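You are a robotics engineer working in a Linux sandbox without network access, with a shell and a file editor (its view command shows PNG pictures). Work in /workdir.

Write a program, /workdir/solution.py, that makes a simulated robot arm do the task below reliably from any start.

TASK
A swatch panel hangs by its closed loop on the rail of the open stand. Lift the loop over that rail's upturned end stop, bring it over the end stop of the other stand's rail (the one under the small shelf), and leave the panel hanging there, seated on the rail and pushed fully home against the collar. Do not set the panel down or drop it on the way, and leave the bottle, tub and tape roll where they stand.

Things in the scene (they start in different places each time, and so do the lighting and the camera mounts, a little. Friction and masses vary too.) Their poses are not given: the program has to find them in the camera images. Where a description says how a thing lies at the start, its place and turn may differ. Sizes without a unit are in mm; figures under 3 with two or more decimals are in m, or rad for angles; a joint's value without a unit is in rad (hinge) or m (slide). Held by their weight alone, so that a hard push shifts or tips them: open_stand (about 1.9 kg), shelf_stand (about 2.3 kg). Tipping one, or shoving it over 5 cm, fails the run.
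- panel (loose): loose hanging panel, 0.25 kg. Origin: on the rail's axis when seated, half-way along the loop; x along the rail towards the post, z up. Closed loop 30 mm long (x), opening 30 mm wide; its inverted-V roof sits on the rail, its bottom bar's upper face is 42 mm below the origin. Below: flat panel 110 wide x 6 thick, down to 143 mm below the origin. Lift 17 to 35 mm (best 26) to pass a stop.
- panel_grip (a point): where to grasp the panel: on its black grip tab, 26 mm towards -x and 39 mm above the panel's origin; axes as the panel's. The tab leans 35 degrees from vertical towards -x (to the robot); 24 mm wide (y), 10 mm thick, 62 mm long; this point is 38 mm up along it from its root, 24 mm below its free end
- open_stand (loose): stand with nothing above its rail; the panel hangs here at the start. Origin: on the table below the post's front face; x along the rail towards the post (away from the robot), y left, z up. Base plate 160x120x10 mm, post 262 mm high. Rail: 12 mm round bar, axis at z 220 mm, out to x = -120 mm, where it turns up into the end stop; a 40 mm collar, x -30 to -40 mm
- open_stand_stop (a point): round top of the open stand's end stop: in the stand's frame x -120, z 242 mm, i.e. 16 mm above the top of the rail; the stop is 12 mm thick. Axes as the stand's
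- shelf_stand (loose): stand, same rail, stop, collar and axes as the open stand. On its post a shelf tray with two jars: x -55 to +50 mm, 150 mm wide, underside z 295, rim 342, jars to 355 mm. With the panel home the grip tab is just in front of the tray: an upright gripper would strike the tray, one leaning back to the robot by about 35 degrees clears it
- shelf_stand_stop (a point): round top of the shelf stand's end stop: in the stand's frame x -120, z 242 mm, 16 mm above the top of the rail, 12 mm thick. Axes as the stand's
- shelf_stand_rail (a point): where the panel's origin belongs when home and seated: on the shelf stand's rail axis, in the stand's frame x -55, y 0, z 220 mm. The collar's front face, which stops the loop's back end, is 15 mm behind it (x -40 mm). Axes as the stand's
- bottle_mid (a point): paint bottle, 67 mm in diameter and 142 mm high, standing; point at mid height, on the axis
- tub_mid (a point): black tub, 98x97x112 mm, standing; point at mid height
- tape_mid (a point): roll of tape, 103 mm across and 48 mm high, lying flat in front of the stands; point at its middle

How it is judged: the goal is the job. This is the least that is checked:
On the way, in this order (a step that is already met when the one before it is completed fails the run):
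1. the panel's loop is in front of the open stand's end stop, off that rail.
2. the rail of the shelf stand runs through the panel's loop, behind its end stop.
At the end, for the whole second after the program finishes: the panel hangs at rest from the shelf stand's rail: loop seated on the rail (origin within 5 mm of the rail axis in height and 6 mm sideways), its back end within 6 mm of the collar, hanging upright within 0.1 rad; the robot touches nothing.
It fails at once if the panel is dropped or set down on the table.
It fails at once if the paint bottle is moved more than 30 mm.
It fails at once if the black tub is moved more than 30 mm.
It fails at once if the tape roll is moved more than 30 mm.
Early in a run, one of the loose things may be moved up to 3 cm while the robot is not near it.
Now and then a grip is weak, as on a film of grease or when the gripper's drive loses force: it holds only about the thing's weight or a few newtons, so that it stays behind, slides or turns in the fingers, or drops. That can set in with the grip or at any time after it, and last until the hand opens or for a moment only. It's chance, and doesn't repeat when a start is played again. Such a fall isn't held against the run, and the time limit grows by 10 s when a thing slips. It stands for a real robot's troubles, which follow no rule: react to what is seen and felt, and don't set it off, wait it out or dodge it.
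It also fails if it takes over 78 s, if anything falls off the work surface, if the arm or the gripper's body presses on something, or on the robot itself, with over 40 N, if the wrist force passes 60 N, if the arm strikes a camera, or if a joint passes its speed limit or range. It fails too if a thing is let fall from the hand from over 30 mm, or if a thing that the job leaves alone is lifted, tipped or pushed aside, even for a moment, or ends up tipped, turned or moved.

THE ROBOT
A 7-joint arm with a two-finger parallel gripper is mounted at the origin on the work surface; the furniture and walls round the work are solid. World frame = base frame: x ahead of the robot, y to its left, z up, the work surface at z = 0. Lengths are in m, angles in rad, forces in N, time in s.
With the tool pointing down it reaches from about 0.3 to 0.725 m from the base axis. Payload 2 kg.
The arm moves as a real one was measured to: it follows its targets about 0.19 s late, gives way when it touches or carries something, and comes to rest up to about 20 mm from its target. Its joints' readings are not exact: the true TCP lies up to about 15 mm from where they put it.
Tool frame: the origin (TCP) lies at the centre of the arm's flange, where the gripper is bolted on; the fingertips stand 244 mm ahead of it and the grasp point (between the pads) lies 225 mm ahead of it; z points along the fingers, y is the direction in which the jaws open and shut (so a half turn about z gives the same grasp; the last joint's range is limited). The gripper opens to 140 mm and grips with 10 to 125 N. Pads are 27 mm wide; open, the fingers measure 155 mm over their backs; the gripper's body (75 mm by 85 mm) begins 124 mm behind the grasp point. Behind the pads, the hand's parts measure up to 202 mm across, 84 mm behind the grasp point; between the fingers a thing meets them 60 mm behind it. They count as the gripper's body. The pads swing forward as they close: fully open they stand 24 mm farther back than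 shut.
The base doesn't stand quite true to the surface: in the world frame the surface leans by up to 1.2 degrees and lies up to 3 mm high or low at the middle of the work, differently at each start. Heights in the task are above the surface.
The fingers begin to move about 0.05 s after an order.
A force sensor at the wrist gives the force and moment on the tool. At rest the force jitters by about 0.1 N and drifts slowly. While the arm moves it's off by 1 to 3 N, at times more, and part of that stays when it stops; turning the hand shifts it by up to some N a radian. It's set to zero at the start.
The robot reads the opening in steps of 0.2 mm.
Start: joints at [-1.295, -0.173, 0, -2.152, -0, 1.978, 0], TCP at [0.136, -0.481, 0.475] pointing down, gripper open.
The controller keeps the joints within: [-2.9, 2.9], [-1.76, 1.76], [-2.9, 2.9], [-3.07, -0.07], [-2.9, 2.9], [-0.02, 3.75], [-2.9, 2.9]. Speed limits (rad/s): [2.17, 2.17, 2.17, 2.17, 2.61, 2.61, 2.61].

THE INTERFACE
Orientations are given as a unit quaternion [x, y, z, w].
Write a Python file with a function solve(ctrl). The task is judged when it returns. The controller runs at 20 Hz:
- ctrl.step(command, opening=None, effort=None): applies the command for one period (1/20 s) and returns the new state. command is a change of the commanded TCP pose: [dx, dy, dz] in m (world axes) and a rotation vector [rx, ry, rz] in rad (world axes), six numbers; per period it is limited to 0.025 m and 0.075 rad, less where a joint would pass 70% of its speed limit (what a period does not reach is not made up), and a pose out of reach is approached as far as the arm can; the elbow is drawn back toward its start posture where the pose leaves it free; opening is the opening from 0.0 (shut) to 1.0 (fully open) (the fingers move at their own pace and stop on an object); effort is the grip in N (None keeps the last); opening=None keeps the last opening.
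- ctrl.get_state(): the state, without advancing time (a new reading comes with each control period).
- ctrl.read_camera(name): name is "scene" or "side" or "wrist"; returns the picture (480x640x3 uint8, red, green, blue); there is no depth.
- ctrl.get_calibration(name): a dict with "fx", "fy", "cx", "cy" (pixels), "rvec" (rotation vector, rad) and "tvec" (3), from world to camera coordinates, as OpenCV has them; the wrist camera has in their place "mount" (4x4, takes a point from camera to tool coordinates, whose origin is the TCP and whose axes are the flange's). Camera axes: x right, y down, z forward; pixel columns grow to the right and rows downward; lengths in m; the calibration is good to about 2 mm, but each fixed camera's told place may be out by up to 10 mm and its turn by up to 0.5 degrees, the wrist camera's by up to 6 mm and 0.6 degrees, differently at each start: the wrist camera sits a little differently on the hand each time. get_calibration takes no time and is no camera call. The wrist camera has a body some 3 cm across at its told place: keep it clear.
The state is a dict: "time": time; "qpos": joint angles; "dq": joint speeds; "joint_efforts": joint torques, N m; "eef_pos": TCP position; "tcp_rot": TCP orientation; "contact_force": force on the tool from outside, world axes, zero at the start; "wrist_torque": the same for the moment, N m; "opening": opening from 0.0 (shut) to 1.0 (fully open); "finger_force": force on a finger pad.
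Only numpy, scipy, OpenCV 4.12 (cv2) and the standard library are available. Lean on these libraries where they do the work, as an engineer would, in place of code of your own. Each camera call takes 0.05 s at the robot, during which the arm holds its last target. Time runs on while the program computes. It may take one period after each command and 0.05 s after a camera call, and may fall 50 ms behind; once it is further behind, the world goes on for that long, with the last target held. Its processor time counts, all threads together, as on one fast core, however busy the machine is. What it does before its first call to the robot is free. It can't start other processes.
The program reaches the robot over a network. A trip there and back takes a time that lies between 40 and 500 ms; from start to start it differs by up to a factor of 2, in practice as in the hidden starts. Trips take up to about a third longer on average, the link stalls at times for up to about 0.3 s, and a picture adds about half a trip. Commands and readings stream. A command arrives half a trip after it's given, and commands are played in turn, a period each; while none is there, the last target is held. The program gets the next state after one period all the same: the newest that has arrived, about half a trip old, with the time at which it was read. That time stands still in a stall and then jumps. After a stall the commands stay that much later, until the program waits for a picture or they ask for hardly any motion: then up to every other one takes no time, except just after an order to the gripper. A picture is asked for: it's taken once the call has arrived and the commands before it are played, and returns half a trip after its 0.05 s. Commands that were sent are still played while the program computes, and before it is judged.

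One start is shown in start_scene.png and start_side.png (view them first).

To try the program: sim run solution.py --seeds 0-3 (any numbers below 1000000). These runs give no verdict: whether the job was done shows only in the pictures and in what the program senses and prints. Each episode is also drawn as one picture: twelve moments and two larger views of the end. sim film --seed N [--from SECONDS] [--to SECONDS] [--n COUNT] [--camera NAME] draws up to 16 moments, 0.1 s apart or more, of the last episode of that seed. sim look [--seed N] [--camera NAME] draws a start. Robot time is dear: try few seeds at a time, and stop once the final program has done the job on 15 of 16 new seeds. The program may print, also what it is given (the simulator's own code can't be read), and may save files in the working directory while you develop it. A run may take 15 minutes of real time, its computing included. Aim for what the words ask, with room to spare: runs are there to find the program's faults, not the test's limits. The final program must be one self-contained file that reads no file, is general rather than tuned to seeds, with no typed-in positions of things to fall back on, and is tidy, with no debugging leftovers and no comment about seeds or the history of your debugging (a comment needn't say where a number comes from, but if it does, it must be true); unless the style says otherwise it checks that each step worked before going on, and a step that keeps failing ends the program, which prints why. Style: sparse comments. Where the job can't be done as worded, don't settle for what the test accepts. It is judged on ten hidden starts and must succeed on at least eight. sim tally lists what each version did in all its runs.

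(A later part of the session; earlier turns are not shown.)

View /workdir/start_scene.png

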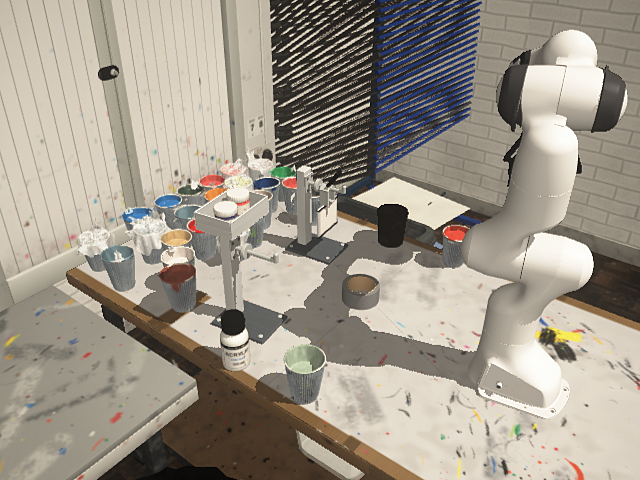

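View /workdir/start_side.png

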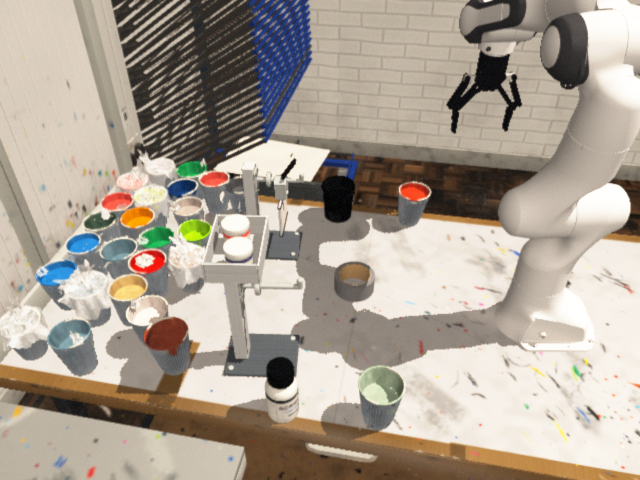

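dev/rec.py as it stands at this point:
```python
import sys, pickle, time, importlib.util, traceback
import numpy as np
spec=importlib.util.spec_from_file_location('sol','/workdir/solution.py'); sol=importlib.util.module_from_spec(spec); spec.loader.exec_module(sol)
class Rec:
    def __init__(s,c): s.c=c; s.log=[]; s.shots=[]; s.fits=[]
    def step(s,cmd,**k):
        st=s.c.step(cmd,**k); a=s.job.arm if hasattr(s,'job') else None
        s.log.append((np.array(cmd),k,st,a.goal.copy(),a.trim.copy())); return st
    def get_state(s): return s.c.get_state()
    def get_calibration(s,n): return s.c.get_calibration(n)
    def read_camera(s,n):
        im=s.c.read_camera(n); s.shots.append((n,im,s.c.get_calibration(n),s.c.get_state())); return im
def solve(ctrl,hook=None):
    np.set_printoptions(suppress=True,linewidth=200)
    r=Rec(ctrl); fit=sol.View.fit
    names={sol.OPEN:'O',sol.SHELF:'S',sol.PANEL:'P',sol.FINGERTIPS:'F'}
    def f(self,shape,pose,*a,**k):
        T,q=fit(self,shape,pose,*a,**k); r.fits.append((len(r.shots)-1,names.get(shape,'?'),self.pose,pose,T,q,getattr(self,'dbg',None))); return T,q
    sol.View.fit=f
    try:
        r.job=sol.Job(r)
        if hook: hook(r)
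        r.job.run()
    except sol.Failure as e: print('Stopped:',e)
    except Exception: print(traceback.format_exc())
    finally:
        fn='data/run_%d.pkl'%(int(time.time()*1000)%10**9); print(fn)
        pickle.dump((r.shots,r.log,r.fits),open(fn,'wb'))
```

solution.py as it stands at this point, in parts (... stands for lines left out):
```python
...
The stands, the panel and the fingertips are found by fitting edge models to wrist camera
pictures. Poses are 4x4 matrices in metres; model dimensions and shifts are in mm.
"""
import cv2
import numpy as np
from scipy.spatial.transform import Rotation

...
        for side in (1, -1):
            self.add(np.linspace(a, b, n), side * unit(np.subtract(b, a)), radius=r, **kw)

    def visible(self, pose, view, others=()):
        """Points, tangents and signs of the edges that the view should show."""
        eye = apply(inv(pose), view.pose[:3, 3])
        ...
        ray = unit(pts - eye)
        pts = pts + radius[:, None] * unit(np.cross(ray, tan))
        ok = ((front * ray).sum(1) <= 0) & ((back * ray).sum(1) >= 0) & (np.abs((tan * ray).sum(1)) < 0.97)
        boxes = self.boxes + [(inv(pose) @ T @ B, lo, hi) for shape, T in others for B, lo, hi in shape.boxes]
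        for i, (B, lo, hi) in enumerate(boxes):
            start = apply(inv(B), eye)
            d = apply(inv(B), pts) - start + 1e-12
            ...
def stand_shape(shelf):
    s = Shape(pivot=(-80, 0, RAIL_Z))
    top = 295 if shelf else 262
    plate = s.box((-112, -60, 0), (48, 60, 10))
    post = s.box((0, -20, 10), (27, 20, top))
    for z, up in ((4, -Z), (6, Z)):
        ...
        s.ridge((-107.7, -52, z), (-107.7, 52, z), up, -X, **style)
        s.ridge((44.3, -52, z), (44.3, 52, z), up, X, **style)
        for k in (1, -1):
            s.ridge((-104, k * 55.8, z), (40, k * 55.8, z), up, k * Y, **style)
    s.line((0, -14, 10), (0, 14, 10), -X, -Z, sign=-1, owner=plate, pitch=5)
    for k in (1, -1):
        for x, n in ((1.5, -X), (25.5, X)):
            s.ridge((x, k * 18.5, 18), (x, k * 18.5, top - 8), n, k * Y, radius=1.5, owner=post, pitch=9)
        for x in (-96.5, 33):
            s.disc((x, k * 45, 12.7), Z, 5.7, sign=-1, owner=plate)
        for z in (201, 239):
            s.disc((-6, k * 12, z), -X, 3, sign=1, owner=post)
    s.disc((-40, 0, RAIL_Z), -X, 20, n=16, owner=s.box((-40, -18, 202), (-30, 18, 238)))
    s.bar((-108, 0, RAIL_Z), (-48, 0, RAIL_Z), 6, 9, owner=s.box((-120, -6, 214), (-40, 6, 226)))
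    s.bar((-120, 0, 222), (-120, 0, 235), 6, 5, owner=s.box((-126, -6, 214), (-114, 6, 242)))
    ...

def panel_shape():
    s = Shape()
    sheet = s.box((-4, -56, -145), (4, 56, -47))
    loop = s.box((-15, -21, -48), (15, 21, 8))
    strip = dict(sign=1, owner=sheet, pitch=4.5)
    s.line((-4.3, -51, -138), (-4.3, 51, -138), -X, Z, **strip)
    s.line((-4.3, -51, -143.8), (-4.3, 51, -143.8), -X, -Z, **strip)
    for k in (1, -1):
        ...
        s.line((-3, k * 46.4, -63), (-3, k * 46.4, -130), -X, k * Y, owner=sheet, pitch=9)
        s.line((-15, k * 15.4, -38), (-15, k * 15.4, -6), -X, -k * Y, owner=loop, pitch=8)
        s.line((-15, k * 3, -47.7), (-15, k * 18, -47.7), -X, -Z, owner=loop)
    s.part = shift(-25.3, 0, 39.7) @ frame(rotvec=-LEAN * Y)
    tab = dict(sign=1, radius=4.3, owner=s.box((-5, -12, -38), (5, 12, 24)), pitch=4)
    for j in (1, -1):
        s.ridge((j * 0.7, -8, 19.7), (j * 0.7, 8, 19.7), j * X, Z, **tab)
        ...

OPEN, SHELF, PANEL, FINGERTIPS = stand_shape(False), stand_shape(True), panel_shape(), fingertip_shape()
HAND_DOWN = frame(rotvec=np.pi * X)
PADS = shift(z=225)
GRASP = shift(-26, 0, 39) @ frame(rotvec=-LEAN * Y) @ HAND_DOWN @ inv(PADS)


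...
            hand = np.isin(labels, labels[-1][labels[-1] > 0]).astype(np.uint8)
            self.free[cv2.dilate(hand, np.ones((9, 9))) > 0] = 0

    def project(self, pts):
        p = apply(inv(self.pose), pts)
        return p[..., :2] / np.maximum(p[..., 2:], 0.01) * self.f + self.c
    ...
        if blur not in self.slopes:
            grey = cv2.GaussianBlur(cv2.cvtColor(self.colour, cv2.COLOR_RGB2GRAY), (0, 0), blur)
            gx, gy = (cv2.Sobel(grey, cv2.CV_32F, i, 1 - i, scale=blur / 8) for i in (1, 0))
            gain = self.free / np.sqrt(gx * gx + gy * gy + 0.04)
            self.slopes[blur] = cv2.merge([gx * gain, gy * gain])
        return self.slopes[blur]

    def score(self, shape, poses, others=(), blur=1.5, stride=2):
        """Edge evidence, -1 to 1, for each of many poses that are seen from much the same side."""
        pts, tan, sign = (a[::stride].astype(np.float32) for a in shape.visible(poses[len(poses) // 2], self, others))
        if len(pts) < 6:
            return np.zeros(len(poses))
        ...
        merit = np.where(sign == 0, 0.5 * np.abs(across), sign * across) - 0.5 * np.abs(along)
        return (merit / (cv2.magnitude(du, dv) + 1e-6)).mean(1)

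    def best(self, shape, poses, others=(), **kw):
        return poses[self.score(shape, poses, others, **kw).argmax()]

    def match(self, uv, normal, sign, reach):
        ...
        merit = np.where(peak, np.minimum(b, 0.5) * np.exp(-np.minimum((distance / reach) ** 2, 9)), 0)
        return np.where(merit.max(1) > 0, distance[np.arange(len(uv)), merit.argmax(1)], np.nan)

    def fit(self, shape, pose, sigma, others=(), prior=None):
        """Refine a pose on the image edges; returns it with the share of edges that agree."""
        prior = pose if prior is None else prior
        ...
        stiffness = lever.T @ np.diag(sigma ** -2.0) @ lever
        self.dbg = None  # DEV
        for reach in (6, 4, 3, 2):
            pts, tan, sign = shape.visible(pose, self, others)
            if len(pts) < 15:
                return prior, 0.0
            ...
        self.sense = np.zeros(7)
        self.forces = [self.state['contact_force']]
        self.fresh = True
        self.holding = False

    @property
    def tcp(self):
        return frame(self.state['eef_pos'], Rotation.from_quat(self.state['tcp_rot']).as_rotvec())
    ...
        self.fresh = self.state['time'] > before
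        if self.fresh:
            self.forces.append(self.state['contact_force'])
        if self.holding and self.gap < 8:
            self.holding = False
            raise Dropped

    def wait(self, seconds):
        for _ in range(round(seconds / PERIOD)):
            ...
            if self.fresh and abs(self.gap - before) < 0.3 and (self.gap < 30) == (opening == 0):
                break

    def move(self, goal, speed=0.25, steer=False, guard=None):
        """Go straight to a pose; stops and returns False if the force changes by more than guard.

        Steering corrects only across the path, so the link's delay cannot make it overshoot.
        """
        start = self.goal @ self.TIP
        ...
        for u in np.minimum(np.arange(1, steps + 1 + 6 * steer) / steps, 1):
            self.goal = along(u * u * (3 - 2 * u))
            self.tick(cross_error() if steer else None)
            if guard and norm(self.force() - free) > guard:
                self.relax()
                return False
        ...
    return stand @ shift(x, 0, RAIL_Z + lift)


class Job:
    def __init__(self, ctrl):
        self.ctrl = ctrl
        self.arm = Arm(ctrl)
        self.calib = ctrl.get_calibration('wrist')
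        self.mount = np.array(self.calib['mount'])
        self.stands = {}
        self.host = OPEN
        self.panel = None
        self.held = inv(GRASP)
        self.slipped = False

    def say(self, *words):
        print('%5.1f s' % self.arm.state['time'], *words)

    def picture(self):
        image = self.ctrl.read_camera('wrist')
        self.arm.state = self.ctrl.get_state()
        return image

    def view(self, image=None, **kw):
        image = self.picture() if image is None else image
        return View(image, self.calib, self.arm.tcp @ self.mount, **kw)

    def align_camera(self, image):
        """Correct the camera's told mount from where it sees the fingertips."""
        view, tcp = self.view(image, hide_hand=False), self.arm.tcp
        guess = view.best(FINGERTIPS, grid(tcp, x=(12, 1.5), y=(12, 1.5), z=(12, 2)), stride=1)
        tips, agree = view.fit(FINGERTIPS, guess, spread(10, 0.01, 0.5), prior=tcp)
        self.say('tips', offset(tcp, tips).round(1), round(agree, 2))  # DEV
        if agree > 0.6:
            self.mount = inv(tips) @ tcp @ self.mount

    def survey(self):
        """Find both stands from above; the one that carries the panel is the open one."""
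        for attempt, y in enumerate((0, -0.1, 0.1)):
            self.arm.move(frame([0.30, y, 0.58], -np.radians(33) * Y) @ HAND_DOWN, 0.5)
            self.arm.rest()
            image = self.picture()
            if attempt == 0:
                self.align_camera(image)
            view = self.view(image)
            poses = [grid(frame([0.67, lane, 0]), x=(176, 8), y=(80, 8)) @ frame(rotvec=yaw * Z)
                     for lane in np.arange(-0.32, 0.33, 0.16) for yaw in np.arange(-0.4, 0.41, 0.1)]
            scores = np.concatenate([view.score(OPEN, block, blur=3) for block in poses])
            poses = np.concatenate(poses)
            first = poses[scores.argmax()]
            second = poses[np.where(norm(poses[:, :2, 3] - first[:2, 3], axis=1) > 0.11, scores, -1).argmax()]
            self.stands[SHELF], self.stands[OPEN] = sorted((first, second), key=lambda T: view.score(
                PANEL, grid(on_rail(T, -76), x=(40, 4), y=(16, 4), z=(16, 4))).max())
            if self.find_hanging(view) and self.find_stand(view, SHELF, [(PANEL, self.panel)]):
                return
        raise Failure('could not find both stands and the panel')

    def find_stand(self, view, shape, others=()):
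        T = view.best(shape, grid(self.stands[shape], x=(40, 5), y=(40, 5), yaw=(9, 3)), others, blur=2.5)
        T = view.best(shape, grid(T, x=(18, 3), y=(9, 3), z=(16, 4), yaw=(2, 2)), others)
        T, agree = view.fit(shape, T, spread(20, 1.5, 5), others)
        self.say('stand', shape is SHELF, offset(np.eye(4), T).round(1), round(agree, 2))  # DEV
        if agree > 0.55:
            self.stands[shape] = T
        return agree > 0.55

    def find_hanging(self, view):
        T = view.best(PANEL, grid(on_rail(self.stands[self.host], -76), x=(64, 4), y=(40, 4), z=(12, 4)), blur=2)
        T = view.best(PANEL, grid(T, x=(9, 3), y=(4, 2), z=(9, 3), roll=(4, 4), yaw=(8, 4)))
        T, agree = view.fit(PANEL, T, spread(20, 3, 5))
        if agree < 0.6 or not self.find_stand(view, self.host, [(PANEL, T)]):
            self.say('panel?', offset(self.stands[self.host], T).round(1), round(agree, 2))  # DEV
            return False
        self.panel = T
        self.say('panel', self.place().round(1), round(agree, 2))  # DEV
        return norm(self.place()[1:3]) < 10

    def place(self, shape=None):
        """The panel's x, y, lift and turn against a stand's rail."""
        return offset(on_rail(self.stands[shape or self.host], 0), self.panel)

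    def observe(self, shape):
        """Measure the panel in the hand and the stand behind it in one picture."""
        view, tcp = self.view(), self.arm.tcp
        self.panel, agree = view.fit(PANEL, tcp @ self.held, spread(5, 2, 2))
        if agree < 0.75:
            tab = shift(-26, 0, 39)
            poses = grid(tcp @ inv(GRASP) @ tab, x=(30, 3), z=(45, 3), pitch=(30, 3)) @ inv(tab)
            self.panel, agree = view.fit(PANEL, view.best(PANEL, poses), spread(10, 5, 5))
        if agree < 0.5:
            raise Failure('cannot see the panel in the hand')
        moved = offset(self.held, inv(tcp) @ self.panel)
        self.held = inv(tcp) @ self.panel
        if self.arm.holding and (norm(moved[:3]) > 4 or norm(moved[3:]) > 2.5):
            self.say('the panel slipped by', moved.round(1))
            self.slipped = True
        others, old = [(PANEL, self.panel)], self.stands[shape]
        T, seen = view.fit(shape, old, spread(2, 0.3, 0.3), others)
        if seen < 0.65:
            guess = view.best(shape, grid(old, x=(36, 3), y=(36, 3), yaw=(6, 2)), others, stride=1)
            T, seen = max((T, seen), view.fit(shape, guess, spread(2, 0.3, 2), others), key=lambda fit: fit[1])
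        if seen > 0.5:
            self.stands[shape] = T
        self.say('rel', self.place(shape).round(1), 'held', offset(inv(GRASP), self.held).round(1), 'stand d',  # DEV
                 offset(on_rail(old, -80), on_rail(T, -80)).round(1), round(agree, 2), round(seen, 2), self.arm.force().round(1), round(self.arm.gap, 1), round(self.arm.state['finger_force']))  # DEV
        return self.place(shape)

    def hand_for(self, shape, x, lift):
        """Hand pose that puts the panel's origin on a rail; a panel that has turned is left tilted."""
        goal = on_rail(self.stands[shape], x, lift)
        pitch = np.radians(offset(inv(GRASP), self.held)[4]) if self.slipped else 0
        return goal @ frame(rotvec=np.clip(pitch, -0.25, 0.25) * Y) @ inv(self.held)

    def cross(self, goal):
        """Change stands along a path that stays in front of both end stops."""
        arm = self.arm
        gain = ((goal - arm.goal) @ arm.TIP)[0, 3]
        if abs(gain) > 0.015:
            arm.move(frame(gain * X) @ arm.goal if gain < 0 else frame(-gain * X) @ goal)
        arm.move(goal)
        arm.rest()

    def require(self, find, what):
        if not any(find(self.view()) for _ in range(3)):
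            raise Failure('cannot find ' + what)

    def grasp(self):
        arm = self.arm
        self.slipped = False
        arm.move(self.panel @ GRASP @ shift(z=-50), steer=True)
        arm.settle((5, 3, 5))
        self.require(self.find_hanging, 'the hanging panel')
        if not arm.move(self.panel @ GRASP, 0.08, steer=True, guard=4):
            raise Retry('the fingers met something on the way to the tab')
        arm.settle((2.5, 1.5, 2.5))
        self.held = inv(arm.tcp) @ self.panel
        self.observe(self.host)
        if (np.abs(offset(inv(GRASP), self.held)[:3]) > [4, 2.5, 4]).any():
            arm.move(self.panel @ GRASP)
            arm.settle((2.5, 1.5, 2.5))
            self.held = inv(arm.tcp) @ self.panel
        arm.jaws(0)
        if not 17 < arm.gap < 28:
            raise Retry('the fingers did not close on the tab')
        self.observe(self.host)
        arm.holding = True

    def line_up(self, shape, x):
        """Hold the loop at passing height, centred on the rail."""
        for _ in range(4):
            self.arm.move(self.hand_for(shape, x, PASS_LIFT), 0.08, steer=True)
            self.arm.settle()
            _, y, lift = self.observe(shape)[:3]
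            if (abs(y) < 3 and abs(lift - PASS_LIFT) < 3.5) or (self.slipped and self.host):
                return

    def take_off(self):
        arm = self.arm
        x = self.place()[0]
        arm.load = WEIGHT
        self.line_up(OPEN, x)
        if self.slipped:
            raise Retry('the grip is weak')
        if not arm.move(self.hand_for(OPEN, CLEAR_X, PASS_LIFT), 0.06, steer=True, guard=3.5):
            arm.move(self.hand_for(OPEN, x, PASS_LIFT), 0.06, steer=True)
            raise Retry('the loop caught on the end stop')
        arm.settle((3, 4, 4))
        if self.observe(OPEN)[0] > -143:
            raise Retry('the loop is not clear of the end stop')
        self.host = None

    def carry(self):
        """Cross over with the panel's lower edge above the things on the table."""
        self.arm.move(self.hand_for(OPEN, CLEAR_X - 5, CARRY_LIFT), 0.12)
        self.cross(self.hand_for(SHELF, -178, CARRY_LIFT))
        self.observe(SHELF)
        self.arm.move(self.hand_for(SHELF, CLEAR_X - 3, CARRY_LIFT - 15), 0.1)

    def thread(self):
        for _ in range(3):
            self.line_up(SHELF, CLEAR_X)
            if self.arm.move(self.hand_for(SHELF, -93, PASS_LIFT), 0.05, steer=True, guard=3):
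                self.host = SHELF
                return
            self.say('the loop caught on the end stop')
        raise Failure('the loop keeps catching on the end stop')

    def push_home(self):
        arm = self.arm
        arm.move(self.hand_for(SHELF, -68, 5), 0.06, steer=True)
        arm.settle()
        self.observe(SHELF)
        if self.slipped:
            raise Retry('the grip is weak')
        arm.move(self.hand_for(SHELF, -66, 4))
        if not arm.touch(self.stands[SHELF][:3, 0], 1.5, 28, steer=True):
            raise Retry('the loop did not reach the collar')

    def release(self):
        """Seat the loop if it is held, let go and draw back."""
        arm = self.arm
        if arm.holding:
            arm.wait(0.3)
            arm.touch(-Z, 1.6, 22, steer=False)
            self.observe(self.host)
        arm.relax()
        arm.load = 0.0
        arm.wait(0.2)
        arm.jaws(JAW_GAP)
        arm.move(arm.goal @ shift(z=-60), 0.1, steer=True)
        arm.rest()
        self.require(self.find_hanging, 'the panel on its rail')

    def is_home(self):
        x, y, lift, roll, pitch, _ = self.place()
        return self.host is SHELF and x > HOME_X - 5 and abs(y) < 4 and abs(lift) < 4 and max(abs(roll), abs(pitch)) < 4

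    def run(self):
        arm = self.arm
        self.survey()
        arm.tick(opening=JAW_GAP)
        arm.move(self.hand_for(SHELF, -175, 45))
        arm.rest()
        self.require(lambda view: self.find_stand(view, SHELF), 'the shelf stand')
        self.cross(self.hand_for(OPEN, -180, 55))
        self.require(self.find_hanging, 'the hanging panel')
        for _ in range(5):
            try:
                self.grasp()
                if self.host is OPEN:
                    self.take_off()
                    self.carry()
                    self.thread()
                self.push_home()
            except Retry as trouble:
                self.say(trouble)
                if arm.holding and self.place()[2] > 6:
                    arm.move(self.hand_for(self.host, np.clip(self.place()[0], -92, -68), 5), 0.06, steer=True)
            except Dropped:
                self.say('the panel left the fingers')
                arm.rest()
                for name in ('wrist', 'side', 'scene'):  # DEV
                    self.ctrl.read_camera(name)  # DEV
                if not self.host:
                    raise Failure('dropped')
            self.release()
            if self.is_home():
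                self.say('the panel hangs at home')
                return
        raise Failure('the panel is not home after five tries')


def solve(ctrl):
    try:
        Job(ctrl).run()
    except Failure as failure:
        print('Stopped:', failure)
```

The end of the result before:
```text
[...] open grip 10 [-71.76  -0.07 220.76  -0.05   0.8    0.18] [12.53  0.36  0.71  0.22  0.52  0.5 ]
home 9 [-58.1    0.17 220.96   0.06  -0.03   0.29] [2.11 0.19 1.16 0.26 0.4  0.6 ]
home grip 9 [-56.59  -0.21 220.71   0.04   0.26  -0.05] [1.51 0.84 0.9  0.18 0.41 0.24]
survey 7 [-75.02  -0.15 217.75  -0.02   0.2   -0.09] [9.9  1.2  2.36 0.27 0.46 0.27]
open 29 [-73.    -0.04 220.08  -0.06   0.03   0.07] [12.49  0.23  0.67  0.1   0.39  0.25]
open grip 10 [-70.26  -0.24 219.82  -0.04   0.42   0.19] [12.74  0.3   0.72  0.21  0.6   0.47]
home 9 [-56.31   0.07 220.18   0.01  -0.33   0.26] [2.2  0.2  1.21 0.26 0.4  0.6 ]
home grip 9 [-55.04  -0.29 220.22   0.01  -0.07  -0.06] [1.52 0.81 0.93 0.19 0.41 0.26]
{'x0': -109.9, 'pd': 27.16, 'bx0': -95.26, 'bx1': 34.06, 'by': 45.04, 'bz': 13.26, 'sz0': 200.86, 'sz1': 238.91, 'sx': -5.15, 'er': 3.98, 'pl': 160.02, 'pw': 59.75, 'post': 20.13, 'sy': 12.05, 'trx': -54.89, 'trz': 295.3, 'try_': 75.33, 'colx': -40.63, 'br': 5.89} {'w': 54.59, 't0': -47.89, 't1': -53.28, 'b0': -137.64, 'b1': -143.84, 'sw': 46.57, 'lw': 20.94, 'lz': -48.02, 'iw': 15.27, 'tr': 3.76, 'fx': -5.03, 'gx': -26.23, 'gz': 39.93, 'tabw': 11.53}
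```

```bash
cd /workdir; cp solution.py dev/v3.py; python3 - <<'E'
s=open('solution.py').read()
def rep(a,b):
    global s
    assert s.count(a)>=1,a
    s=s.replace(a,b)
# model
rep("(-112, -60, 0), (48, 60, 10)","(-110, -60, 0), (50, 60, 10)")
rep("-107.7","-106"); rep("44.3","46"); rep("(-104, k * 55.8, z), (40, k * 55.8, z)","(-102, k * 55.8, z), (42, k * 55.8, z)")
rep("(-96.5, 33)","(-95.2, 34.2)"); rep("12.7), Z, 5.7","13.2), Z, 5.9"); rep("(-6, k * 12, z)","(-5.1, k * 12, z)")
rep("k * 18.5","k * 18.6"); rep("s.disc((-40, 0","s.disc((-40.5, 0")
rep("-4.3, -51, -138), (-4.3, 51, -138)","-5, -51, -137.6), (-5, 51, -137.6)"); rep("(-4.3, ","(-5, "); rep("-48.2","-47.9"); rep("-53.4","-53.3")
rep("54.3","54.6"); rep("20.6","20.9"); rep("46.4","46.6"); rep("15.4","15.3"); rep("-47.7","-48"); rep("shift(-25.3, 0, 39.7)","shift(-26.2, 0, 39.9)")
rep("radius=4.3","radius=3.8"); rep("j * 0.7","j * 1.2"); rep("19.7)","20.2)"); rep("k * 7.4","k * 7.7")
rep("s.box((-4, -56, -145), (4, 56, -47))","s.box((-5, -55, -144), (4, 55, -47))")
# image-space occlusion
rep("def visible(self, pose, view, others=()):","def visible(self, pose, view):")
rep('''        boxes = self.boxes + [(inv(pose) @ T @ B, lo, hi) for shape, T in others for B, lo, hi in shape.boxes]
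        for i, (B, lo, hi) in enumerate(boxes):''','''        for i, (B, lo, hi) in enumerate(self.boxes):''')
rep('''    def project(self, pts):''','''    def behind(self, shape, pose):
        """The same view, less the pixels that a thing covers."""
        view = copy.copy(self)
        view.free = self.free.copy()
        for B, lo, hi in shape.boxes:
            corners = self.project(apply(pose @ B, np.array(list(itertools.product(*zip(lo, hi))))))
            hull = cv2.convexHull(corners.round().astype(np.int32))
            cv2.fillConvexPoly(view.free, hull, 0)
            cv2.polylines(view.free, [hull], True, 0, 3)
        return view

    def project(self, pts):''')
rep("import cv2\n","import copy\nimport itertools\n\nimport cv2\n")
rep("gain = self.free / np.sqrt","gain = 1 / np.sqrt")
rep("        return self.slopes[blur]\n","        return cv2.copyTo(self.slopes[blur], self.free)\n")
rep("poses, others=(), blur","poses, blur"); rep("self, others))","self))"); rep("poses, others=(), **kw","poses, **kw"); rep("poses, others, **kw","poses, **kw")
rep("sigma, others=(), prior","sigma, prior"); rep("shape.visible(pose, self, others)","shape.visible(pose, self)")
# arm
rep('''        if self.holding and self.gap < 8:
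            self.holding = False
            raise Dropped
''','''        if self.holding:
            self.weak |= self.state['finger_force'] < EFFORT / 2
            if self.gap < 8:
                self.holding = False
                raise Dropped
''')
rep('''        self.holding = False

    @property
    def tcp''','''        self.holding = self.weak = False

    @property
    def tcp''')
rep('''        self.holding = False
        self.tick(opening=opening, effort=EFFORT)
        self.wait(0.45)''','''        self.holding = self.weak = False
        self.tick(opening=opening, effort=EFFORT)
        self.wait(0.3)''')
rep("steer=False, guard=None):","steer=False, guard=None, firm=False):")
rep('''"""Go straight to a pose; stops and returns False if the force changes by more than guard.

''','''"""Go straight to a pose.

        Stops and returns False if the force changes by more than guard or, with firm, the grip weakens.
''')
rep("if guard and norm(self.force() - free) > guard:","if (guard and norm(self.force() - free) > guard) or (firm and self.weak):")
a=s.index('class Job:')
s=s[:a]+'''class Job:
    def __init__(self, ctrl):
        self.ctrl = ctrl
        self.arm = Arm(ctrl)
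        self.calib = ctrl.get_calibration('wrist')
        self.mount = np.array(self.calib['mount'])
        self.stands = {}
        self.host = OPEN
        self.panel = None
        self.held = inv(GRASP)
        self.last_view = None

    def say(self, *words):
        print('%5.1f s:' % self.arm.state['time'], *words)

    def picture(self):
        image = self.ctrl.read_camera('wrist')
        self.arm.state = self.ctrl.get_state()
        return image

    def view(self, image=None, **kw):
        image = self.picture() if image is None else image
        self.last_view = View(image, self.calib, self.arm.tcp @ self.mount, **kw)
        return self.last_view

    def align_camera(self, image):
        """Correct the camera's told mount from where it sees the fingertips."""
        view, tcp = self.view(image, hide_hand=False), self.arm.tcp
        guess = view.best(FINGERTIPS, grid(tcp, x=(12, 1.5), y=(12, 1.5), z=(12, 2)), stride=1)
        tips, agree = view.fit(FINGERTIPS, guess, spread(10, 0.01, 0.5), prior=tcp)
        self.say('tips', offset(tcp, tips).round(1), round(agree, 2))  # DEV
        if agree > 0.6:
            self.mount = inv(tips) @ tcp @ self.mount

    def survey(self):
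        """Find both stands from above; the one that carries the panel is the open one."""
        for attempt, y in enumerate((0, -0.1, 0.1)):
            self.arm.move(frame([0.30, y, 0.58], -np.radians(33) * Y) @ HAND_DOWN, 0.5)
            self.arm.rest()
            image = self.picture()
            if attempt == 0:
                self.align_camera(image)
            view = self.view(image)
            poses = [grid(frame([0.67, lane, 0]), x=(176, 8), y=(80, 8)) @ frame(rotvec=yaw * Z)
                     for lane in np.arange(-0.32, 0.33, 0.16) for yaw in np.arange(-0.4, 0.41, 0.1)]
            scores = np.concatenate([view.score(OPEN, block, blur=3) for block in poses])
            poses = np.concatenate(poses)
            first = poses[scores.argmax()]
            second = poses[np.where(norm(poses[:, :2, 3] - first[:2, 3], axis=1) > 0.11, scores, -1).argmax()]
            self.stands[SHELF], self.stands[OPEN] = sorted((first, second), key=lambda T: view.score(
                PANEL, grid(on_rail(T, -76), x=(40, 4), y=(16, 4), z=(16, 4))).max())
            if self.find_hanging(view) and self.find_stand(view.behind(PANEL, self.panel), SHELF):
                return
        raise Failure('could not find both stands and the panel')

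    def find_stand(self, view, shape):
        T = view.best(shape, grid(self.stands[shape], x=(40, 5), y=(40, 5), yaw=(9, 3)), blur=2.5)
        T = view.best(shape, grid(T, x=(18, 3), y=(9, 3), z=(16, 4), yaw=(2, 2)))
        T, agree = view.fit(shape, T, spread(20, 1.5, 5))
        self.say('stand', shape is SHELF, offset(np.eye(4), T).round(1), round(agree, 2))  # DEV
        if agree > 0.55:
            self.stands[shape] = T
        return agree > 0.55

    def find_hanging(self, view, shape=None):
        shape = shape or self.host
        T = view.best(PANEL, grid(on_rail(self.stands[shape], -76), x=(64, 4), y=(40, 4), z=(12, 4)), blur=2)
        T = view.best(PANEL, grid(T, x=(9, 3), y=(4, 2), z=(9, 3), roll=(4, 4), yaw=(8, 4)))
        T, agree = view.fit(PANEL, T, spread(20, 3, 5))
        if agree < 0.6 or not self.find_stand(view.behind(PANEL, T), shape):
            self.say('panel?', offset(self.stands[shape], T).round(1), round(agree, 2))  # DEV
            return False
        self.panel = T
        self.say('panel', self.place(shape).round(1), round(agree, 2))  # DEV
        return norm(self.place(shape)[1:3]) < 12

    def recheck_shelf(self, view):
        """Follow the shelf stand if it was moved; its height and tilt were seen better from in front."""
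        known = self.stands[SHELF]
        if not self.find_stand(view.behind(PANEL, self.panel), SHELF):
            return False
        x, y, _, _, _, yaw = offset(known, self.stands[SHELF])
        self.stands[SHELF] = known @ shift(x, y) @ frame(rotvec=np.radians(yaw) * Z) if np.hypot(x, y) > 8 else known
        return True

    def place(self, shape=None):
        """The panel's x, y, lift and turn against a stand's rail."""
        return offset(on_rail(self.stands[shape or self.host], 0), self.panel)

    def observe(self, shape):
        """Measure the panel in the hand and the stand behind it in one picture."""
        view, tcp = self.view(), self.arm.tcp
        self.panel, agree = view.fit(PANEL, tcp @ self.held, spread(5, 2, 2))
        if agree < 0.75:
            poses = grid(tcp @ inv(GRASP) @ TAB, x=(30, 3), z=(45, 3), pitch=(30, 3)) @ inv(TAB)
            self.panel, agree = view.fit(PANEL, view.best(PANEL, poses), spread(10, 5, 5))
        if agree < 0.5:
            self.say('lost', agree)  # DEV
            raise Dropped
        moved = offset(self.held, inv(tcp) @ self.panel)
        self.held = inv(tcp) @ self.panel
        if self.arm.holding and (norm(moved[:3]) > 4 or norm(moved[3:]) > 2.5):
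            self.say('the panel slipped in the fingers')
            self.arm.weak = True
        view, old = view.behind(PANEL, self.panel), self.stands[shape]
        T, seen = view.fit(shape, view.best(shape, grid(old, x=(10, 2), y=(10, 2)), stride=1), spread(3, 0.3, 0.4), old)
        if seen < 0.6:
            guess = view.best(shape, grid(old, x=(36, 3), y=(36, 3), yaw=(4, 2)), stride=1)
            T, seen = view.fit(shape, guess, spread(3, 0.3, 2))
        if seen > 0.6:
            self.stands[shape] = T
        self.say('rel', self.place(shape).round(1), 'held', offset(inv(GRASP), self.held).round(1), 'stand d',  # DEV
                 offset(on_rail(old, -80), on_rail(T, -80)).round(1), round(agree, 2), round(seen, 2), self.arm.force().round(1), round(self.arm.gap, 1), round(self.arm.state['finger_force']))  # DEV
        return self.place(shape)

    def hand_for(self, shape, x, lift):
        """Hand pose that puts the panel's origin on a rail; a panel that has turned is left tilted."""
        pitch = np.radians(offset(inv(GRASP), self.held)[4]) if self.arm.weak else 0
        return on_rail(self.stands[shape], x, lift) @ frame(rotvec=np.clip(pitch, -0.25, 0.25) * Y) @ inv(self.held)

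    def cross(self, goal):
        """Change stands along a path that stays in front of both end stops."""
        arm = self.arm
        gain = ((goal - arm.goal) @ arm.TIP)[0, 3]
        if abs(gain) > 0.01:
            arm.move(frame(gain * X) @ arm.goal if gain < 0 else frame(-gain * X) @ goal)
        arm.move(goal, 0.35)

    def require(self, find, what):
        self.arm.rest()
        if not any(find(self.view()) for _ in range(3)):
            raise Failure('cannot find ' + what)

    def grasp(self):
        arm = self.arm
        arm.move(self.panel @ GRASP @ shift(z=-50), steer=True)
        self.require(self.find_hanging, 'the hanging panel')
        if not arm.move(self.panel @ GRASP, 0.08, steer=True, guard=4):
            raise Retry('the fingers met something on the way to the tab')
        for _ in range(2):
            arm.settle((2.5, 1.5, 2.5))
            self.held = inv(arm.tcp) @ self.panel
            self.observe(self.host)
            if (np.abs(offset(inv(GRASP), self.held)[:3]) < [4, 2.5, 4]).all():
                break
            arm.move(self.panel @ GRASP)
        arm.jaws(0)
        if not 17 < arm.gap < 28:
            raise Retry('the fingers did not close on the tab')
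        self.held = inv(arm.tcp) @ self.panel
        self.observe(self.host)
        arm.holding = True
        self.check_grip()
        arm.load = WEIGHT

    def check_grip(self):
        if self.arm.weak or self.arm.state['finger_force'] < EFFORT / 2:
            raise Retry('the grip is weak')

    def line_up(self, shape, x):
        """Hold the loop at passing height, centred on the rail."""
        for _ in range(4):
            self.arm.move(self.hand_for(shape, x, PASS_LIFT), 0.15, steer=True)
            self.arm.settle((5, 2.5, 2.5))
            _, y, lift = self.observe(shape)[:3]
            if self.host:
                self.check_grip()
            if abs(y) < 4 and abs(lift - PASS_LIFT) < 4:
                return
        raise (Retry if self.host else Failure)('cannot line the loop up with the rail')

    def take_off(self):
        arm = self.arm
        x = self.place()[0]
        self.line_up(OPEN, x)
        shelf_seen = self.recheck_shelf(self.last_view)
        if not arm.move(self.hand_for(OPEN, CLEAR_X, PASS_LIFT), 0.08, steer=True, guard=3.5, firm=True):
            arm.move(self.hand_for(OPEN, -88, PASS_LIFT), 0.12, steer=True)
            self.observe(OPEN)
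            raise Retry('the grip is weak' if arm.weak else 'the loop caught on the end stop')
        self.panel = arm.tcp @ self.held
        if self.place()[0] > -144:
            arm.settle((3, 4, 4))
        self.host = None
        return shelf_seen

    def carry(self, shelf_seen):
        """Cross over with the panel's lower edge above the things on the table."""
        arm = self.arm
        arm.move(self.hand_for(OPEN, CLEAR_X - 4, CARRY_LIFT))
        if not shelf_seen:
            aside = self.hand_for(SHELF, -180, CARRY_LIFT)
            aside[0, 3] = min(aside[0, 3], arm.goal[0, 3])
            aside[1, 3] += np.clip(arm.goal[1, 3] - aside[1, 3], -0.14, 0.14)
            self.cross(aside)
            self.require(self.recheck_shelf, 'the shelf stand')
        self.cross(self.hand_for(SHELF, CLEAR_X - 6, CARRY_LIFT))

    def thread(self):
        for _ in range(3):
            self.line_up(SHELF, CLEAR_X)
            if self.arm.move(self.hand_for(SHELF, -93, PASS_LIFT), 0.07, steer=True, guard=3):
                self.host = SHELF
                return
            self.say('the loop caught on the end stop')
        raise Failure('the loop keeps catching on the end stop')

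    def push_home(self):
        arm = self.arm
        if self.place()[0] < -72:
            arm.move(self.hand_for(SHELF, -70, 6), 0.08, steer=True)
            arm.settle()
            self.observe(SHELF)
            self.check_grip()
        arm.move(self.hand_for(SHELF, max(self.place()[0], -67), 4))
        arm.wait(0.2)
        if not arm.touch(self.stands[SHELF][:3, 0], 1.5, 28, steer=True):
            raise Retry('the loop did not reach the collar')

    def release(self):
        """Seat the loop if it is held, let go and draw back."""
        arm = self.arm
        if arm.holding:
            arm.wait(0.3)
            arm.touch(-Z, 1.4, 16, steer=False)
            self.observe(self.host)  # DEV
        arm.relax()
        arm.load = 0.0
        arm.wait(0.2)
        arm.jaws(JAW_GAP)
        arm.move(arm.goal @ shift(z=-55), 0.12, steer=True)

    def is_home(self):
        x, y, lift, roll, pitch, _ = self.place()
        # Errors lie along the line of sight, so the known seated height corrects x.
        gap = HOME_X - x - 1.2 * lift
        self.say('gap to the collar %.1f mm' % gap)
        return gap < 4 and abs(y) < 4 and abs(lift) < 5 and max(abs(roll), abs(pitch)) < 4

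    def transfer(self):
        self.grasp()
        if self.host is OPEN:
            self.carry(self.take_off())
            self.thread()
        self.push_home()

    def run(self):
        arm = self.arm
        self.survey()
        arm.tick(opening=JAW_GAP)
        arm.move(self.hand_for(SHELF, -175, 45))
        self.require(lambda view: self.find_stand(view, SHELF), 'the shelf stand')
        self.cross(self.hand_for(OPEN, -180, 55))
        self.require(self.find_hanging, 'the hanging panel')
        for _ in range(5):
            try:
                try:
                    self.transfer()
                except Retry as trouble:
                    self.say(trouble)
                    x, _, lift = self.place()[:3]
                    if arm.holding and lift > 5:
                        arm.move(self.hand_for(self.host, np.clip(x, -92, -62), 3), 0.08, steer=True)
                    elif lift <= 5:
                        arm.holding = False
                self.release()
            except Dropped:
                self.say('the panel left the fingers')
                arm.holding = False
                self.release()
                for name in ('wrist', 'side', 'scene'):  # DEV
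                    self.ctrl.read_camera(name)  # DEV
            if not self.host:
                raise Failure('dropped')
            self.require(self.find_hanging, 'the panel on its rail')
            if self.host is SHELF and self.is_home():
                self.say('the panel hangs at home')
                return
        raise Failure('the panel is not home after five tries')


def solve(ctrl):
    try:
        Job(ctrl).run()
    except Failure as failure:
        print('Stopped:', failure)
'''
rep('''PADS = shift(z=225)
GRASP = shift(-26, 0, 39) @ frame(rotvec=-LEAN * Y) @ HAND_DOWN @ inv(PADS)''','''TAB = shift(-26, 0, 39)
GRASP = TAB @ frame(rotvec=-LEAN * Y) @ HAND_DOWN @ shift(z=-225)''')
open('solution.py','w').write(s)
E
sim run dev/rec.py --seeds 6-9 | grep -v -e 'stand [TF]' -e drawn
```

```text
seed 6: ran (32.5 s, 0.63 s of it while the program computed)
  peaks (forces smoothed over 0.04 s; joint_speed as a share of its limit): {'wrist_N': 4.58, 'joint_speed': 0.33}
  printed:
      4.5 s: tips [-0.2 -2.7 -5.3 -0.   0.  -0.3] 1.0
      4.5 s: panel [-86.    1.2  -2.4   0.    0.6  -0.4] 0.98
     10.0 s: panel [-89.4  -0.    0.7   0.    0.2   0.1] 0.99
     12.5 s: panel [-89.4   0.1   0.7  -0.    0.2   0.1] 0.96
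     14.2 s: rel [-89.6  -0.    0.7  -0.    0.1   0.1] held [-1.6 -0.  -0.7 -0.2 -0.1 -0.1] stand d [-0.2  0.9 -0.2 -0.  -0.   0. ] 0.98 0.95 [-1.4 -0.6 -0.6] 54.0 0
     14.9 s: rel [-89.2   0.1   0.8  -0.    0.1   0.1] held [-1.7 -0.1 -1.4 -0.2 -0.1 -0. ] stand d [-0.2  0.  -0.4 -0.   0.   0. ] 0.94 0.97 [-1.8 -0.7 -0.5] 21.4 88
     15.9 s: rel [-87.8   1.1  26.9   0.2   0.   -0.3] held [-1.6 -0.2 -1.6 -0.1  0.  -0.1] stand d [-0.1 -0.3 -0.5  0.  -0.  -0. ] 0.94 0.98 [-1.4 -0.1 -2.9] 21.4 88
     22.3 s: rel [-152.1    4.2   27.6   -0.1    0.1    0.1] held [-1.8 -0.1 -1.5 -0.1  0.  -0.1] stand d [ 0.7 -4.9 -0.2  0.1 -0.1 -0.2] 0.95 0.76 [-1.3 -0.2 -3.1] 21.4 88
     22.9 s: rel [-154.3   -1.6   27.7   -0.2   -0.2   -0.1] held [-2.2  0.2 -1.1 -0.2 -0.1 -0.2] stand d [ 0.4 -0.4  0.7  0.   0.  -0. ] 0.92 0.85 [-1.6 -0.2 -3.6] 21.4 88
     25.9 s: rel [-69.7  -2.9   7.8   0.    0.2  -0. ] held [-2.   0.1 -1.4 -0.2  0.  -0.1] stand d [ 0.6  1.4 -1.5 -0.1 -0.  -0. ] 0.88 0.9 [-1.3 -0.2 -3.2] 21.4 88
     28.9 s: rel [-55.7   0.3   0.2   0.4   0.1  -0. ] held [-1.4 -0.1 -1.9 -0.1  0.2 -0.1] stand d [-0.3  0.1 -0.4 -0.1 -0.  -0. ] 0.92 0.96 [-3.2 -0.2 -2. ] 21.4 88
     31.0 s: panel [-54.8   0.1  -0.2   0.    0.3  -0.2] 0.95
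     31.0 s: gap to the collar 0.1 mm
     31.0 s: the panel hangs at home
    data/run_217950432.pkl
seed 7: ran (37.3 s, 0.9 s of it while the program computed)
  peaks (forces smoothed over 0.04 s; joint_speed as a share of its limit): {'wrist_N': 3.78, 'joint_speed': 0.33}
  printed:
      4.4 s: tips [ 0.2  0.4 -1.9 -0.  -0.  -0.3] 1.0
      4.4 s: panel [-79.3   0.4   1.   -0.1  -0.3  -0.1] 0.94
      8.3 s: panel [-78.    0.5  -0.2  -0.2  -0.2  -0.1] 0.96
      9.7 s: panel [-78.4   0.3   0.8  -0.1  -0.1  -0.1] 0.96
     11.4 s: rel [-78.7   0.3   0.7  -0.1  -0.2  -0.1] held [-1.7  0.2 -0.5  0.1 -0.2 -0. ] stand d [-0.1  0.8 -0.2  0.1 -0.   0. ] 0.97 0.91 [-1.2  0.6 -0.3] 54.0 0
     12.3 s: rel [-78.1   0.5   0.6  -0.1  -0.2   0.1] held [-1.4  0.2 -1.1  0.1 -0.1  0.1] stand d [-0.1 -0.2 -0.   0.1 -0.  -0.1] 0.95 0.95 [-0.8  0.3 -0.4] 21.4 88
     13.3 s: rel [-76.8   0.8  27.2   0.   -0.    0.1] held [-1.5  0.2 -1.3  0.1 -0.   0.1] stand d [-0.2 -0.8 -0.1  0.  -0.  -0. ] 0.94 0.98 [-1.4  0.6 -2.6] 21.4 88
     14.3 s: the panel slipped in the fingers
     14.3 s: rel [-88.8  -0.3  21.8  -0.2   2.8   0. ] held [-3.9  0.2 -5.4 -0.   2.9  0.1] stand d [ 0.1 -0.   0.5  0.1 -0.  -0.1] 0.94 0.98 [-1.4  0.3 -2.9] 21.2 90
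     14.3 s: the grip is weak
     16.6 s: rel [-87.3  -0.7   1.6   0.3   2.2   0. ] held [-3.7  0.2 -5.4 -0.   2.8  0.1] stand d [ 0.6  1.2 -0.5 -0.1 -0.   0.1] 0.96 0.95 [-1.6  1.3 -1. ] 21.2 90
     18.6 s: panel [-87.2  -0.1   0.5   0.4   0.    1. ] 0.98
     19.6 s: panel [-87.1  -0.    0.6   0.4   0.1   1. ] 0.98
     21.2 s: rel [-87.6  -0.1   0.7   0.4   0.    1. ] held [-1.2  1.  -0.8 -0.1 -0.2  0.2] stand d [0.1 0.9 0.  0.  0.  0.1] 0.98 0.91 [-1.4  0.5 -0.3] 54.0 0
     21.7 s: rel [-86.6  -0.2   0.4   0.4   0.    1.4] held [-1.   0.3 -1.9 -0.  -0.1  0.6] stand d [-0.4 -0.1 -0.2 -0.   0.   0. ] 0.96 0.95 [-2.   0.3  0.4] 21.4 88
     23.0 s: rel [-86.8   0.3  26.4  -0.2   0.1   0.1] held [-1.2  0.4 -1.9 -0.1  0.   0.6] stand d [ 0.3 -0.7 -0.1  0.  -0.  -0. ] 0.94 0.98 [-0.9  0.7 -2.8] 21.4 88
     28.0 s: rel [-150.6   -2.7   28.9   -0.1   -0.2    0. ] held [-2.   0.6 -1.2 -0.1 -0.1  0.6] stand d [-1.5  3.4 -2.   0.1  0.   0. ] 0.97 0.93 [-1.3  0.2 -2.4] 21.4 88
     31.0 s: rel [-68.4  -0.6   5.8   0.    0.6  -0. ] held [-1.3  0.5 -1.7 -0.1  0.1  0.6] stand d [ 0.   0.2 -0.9  0.   0.   0.1] 0.89 0.9 [-1.6  0.5 -2.9] 21.4 88
     33.9 s: rel [-55.5  -0.8   0.7  -0.   -0.   -0.1] held [-1.3  0.5 -1.7 -0.1  0.2  0.6] stand d [-0.2  0.6 -0.2 -0.  -0.   0.1] 0.91 0.93 [-2.9  0.3 -1.8] 21.4 88
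     35.9 s: panel [-57.6   0.3   0.6   0.1  -0.4   0.6] 0.95
     35.9 s: gap to the collar 1.9 mm
     35.9 s: the panel hangs at home
    data/run_217966350.pkl
seed 8: ran (30.47 s, 0.74 s of it while the program computed)
  peaks (forces smoothed over 0.04 s; joint_speed as a share of its limit): {'wrist_N': 6.55, 'joint_speed': 0.33}
  printed:
      4.4 s: tips [ 0.9  0.8 -1.4  0.  -0.   0.3] 0.96
      4.4 s: panel [-78.9   0.1   1.   -0.1  -0.   -0.4] 0.93
      9.4 s: panel [-78.    0.2  -0.1  -0.1  -0.   -0. ] 0.93
     11.6 s: panel [-77.5   0.3   0.9  -0.1   0.3   0. ] 0.93
     13.3 s: rel [-77.5   0.1   0.6  -0.    0.2   0. ] held [-1.5  0.6 -0.3 -0.2 -0.2  0.1] stand d [-0.4  0.4 -0.3 -0.1  0.   0. ] 0.95 0.91 [2.1 0.5 0.2] 54.0 0
     13.8 s: rel [-77.2   0.1   1.   -0.1   0.1   0.8] held [-1.5  0.9 -0.5 -0.1 -0.2  0.8] stand d [ 0.1  0.2  0.   0.  -0.   0. ] 0.93 0.97 [ 1.9  0.5 -0.1] 21.4 88
     15.2 s: rel [-77.5   0.4  26.5   0.   -0.1   0. ] held [-1.8  1.  -0.3 -0.1 -0.2  0.8] stand d [ 0.3 -0.3 -0.1 -0.  -0.   0. ] 0.91 0.98 [ 1.9  0.5 -1.7] 21.4 88
     20.5 s: rel [-150.7    0.6   25.5    0.    -0.     0. ] held [-1.9  1.  -0.2 -0.1 -0.2  0.9] stand d [-0.   0.8  1.1  0.1  0.  -0. ] 0.92 1.0 [ 1.8  0.2 -1.3] 21.4 88
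     23.5 s: rel [-68.1  -2.3   6.1   0.3   0.4  -0. ] held [-1.1  0.8 -0.9  0.1  0.   1. ] stand d [ 0.7  1.6 -1.7 -0.2 -0.   0.1] 0.9 0.82 [ 1.7  0.5 -1.3] 21.4 88
     27.0 s: rel [-54.7   0.5  -0.5   0.4  -0.1  -0. ] held [-0.8  0.5 -1.2  0.2  0.2  1. ] stand d [ 0.5 -0.  -0.5 -0.   0.1  0. ] 0.92 0.96 [-1.   0.4  0.5] 21.4 88
     29.1 s: panel [-54.1  -0.1  -0.9   0.2   0.5   0.6] 0.93
     29.1 s: gap to the collar 0.2 mm
     29.1 s: the panel hangs at home
    data/run_217951029.pkl
seed 9: ran (32.02 s, 0.82 s of it while the program computed)
  peaks (forces smoothed over 0.04 s; joint_speed as a share of its limit): {'wrist_N': 4.53, 'joint_speed': 0.33}
  printed:
      4.3 s: tips [-0.9 -3.5 -1.3  0.  -0.  -0. ] 1.0
      4.3 s: panel [-75.   -1.2  -3.   -0.5   0.2   0.1] 0.96
      7.6 s: panel [-77.7   0.1   0.   -0.1   0.1   0. ] 0.98
      9.1 s: panel [-78.4   0.1   0.4  -0.1   0.1  -0.1] 0.99
     11.1 s: rel [-78.6   0.2   0.5  -0.1   0.    0.1] held [-0.4  2.1  0.3  0.1 -0.2  0.3] stand d [ 0.4  1.   0.1  0.  -0.   0.1] 0.99 0.96 [-1.   1.1  0. ] 54.0 0
     11.6 s: rel [-77.3  -0.1   0.3  -0.2   0.1   0.2] held [ 0.4  0.3 -0.4 -0.  -0.1  0.4] stand d [-0.1 -0.3 -0.2 -0.  -0.   0. ] 0.97 0.97 [-1.   0.1 -0.3] 23.0 31
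     11.6 s: the grip is weak
     13.7 s: panel [-78.4   0.2   0.7  -0.   -0.    0.2] 0.97
     14.4 s: panel [-77.8   0.2   0.4   0.    0.1   0. ] 0.99
     16.0 s: rel [-78.3   0.2   0.6   0.   -0.    0. ] held [-0.2  1.9  0.7  0.  -0.3  0.1] stand d [ 0.8  0.8  0.7 -0.  -0.1  0.1] 0.99 0.99 [-0.7  1.1  0.2] 54.0 0
     16.5 s: rel [-76.9   0.    0.4   0.    0.1   1. ] held [ 0.5  0.8 -0.2 -0.  -0.1  1. ] stand d [-0.1 -0.2 -0.2 -0.  -0.   0. ] 0.96 0.98 [-0.7  0.9 -0.3] 21.4 88
     17.6 s: rel [-74.4   0.5  25.3   0.1  -0.1   0.3] held [ 0.3  0.8 -0.2  0.  -0.1  1. ] stand d [-0.9  0.1 -0.3 -0.1  0.   0. ] 0.94 1.0 [-0.9  0.8 -3.3] 21.4 88
     22.8 s: rel [-150.3   -0.2   27.7    0.1    0.2    0.3] held [-0.1  0.6  0.3  0.1 -0.1  1.1] stand d [ 0.4  0.6  0.1 -0.  -0.   0. ] 0.92 0.88 [-0.8  0.9 -3.2] 21.4 88
     25.8 s: rel [-68.5  -0.2   5.2  -0.1   0.1  -0. ] held [ 0.1  0.8  0.1 -0.  -0.1  1. ] stand d [0.3 0.7 0.1 0.1 0.  0. ] 0.98 0.94 [-0.9  0.8 -3.2] 21.4 88
     28.6 s: rel [-55.4  -1.    0.6   0.   -0.    0. ] held [ 0.   0.7  0.1  0.  -0.1  1.1] stand d [ 0.3  0.1 -0.3  0.   0.   0. ] 0.98 0.96 [-1.4  1.4 -1.8] 21.4 88
     30.6 s: panel [-56.4  -0.    0.7   0.6  -0.    1.2] 0.98
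     30.6 s: gap to the collar 0.5 mm
     30.6 s: the panel hangs at home
    data/run_217957356.pkl
4 run
```

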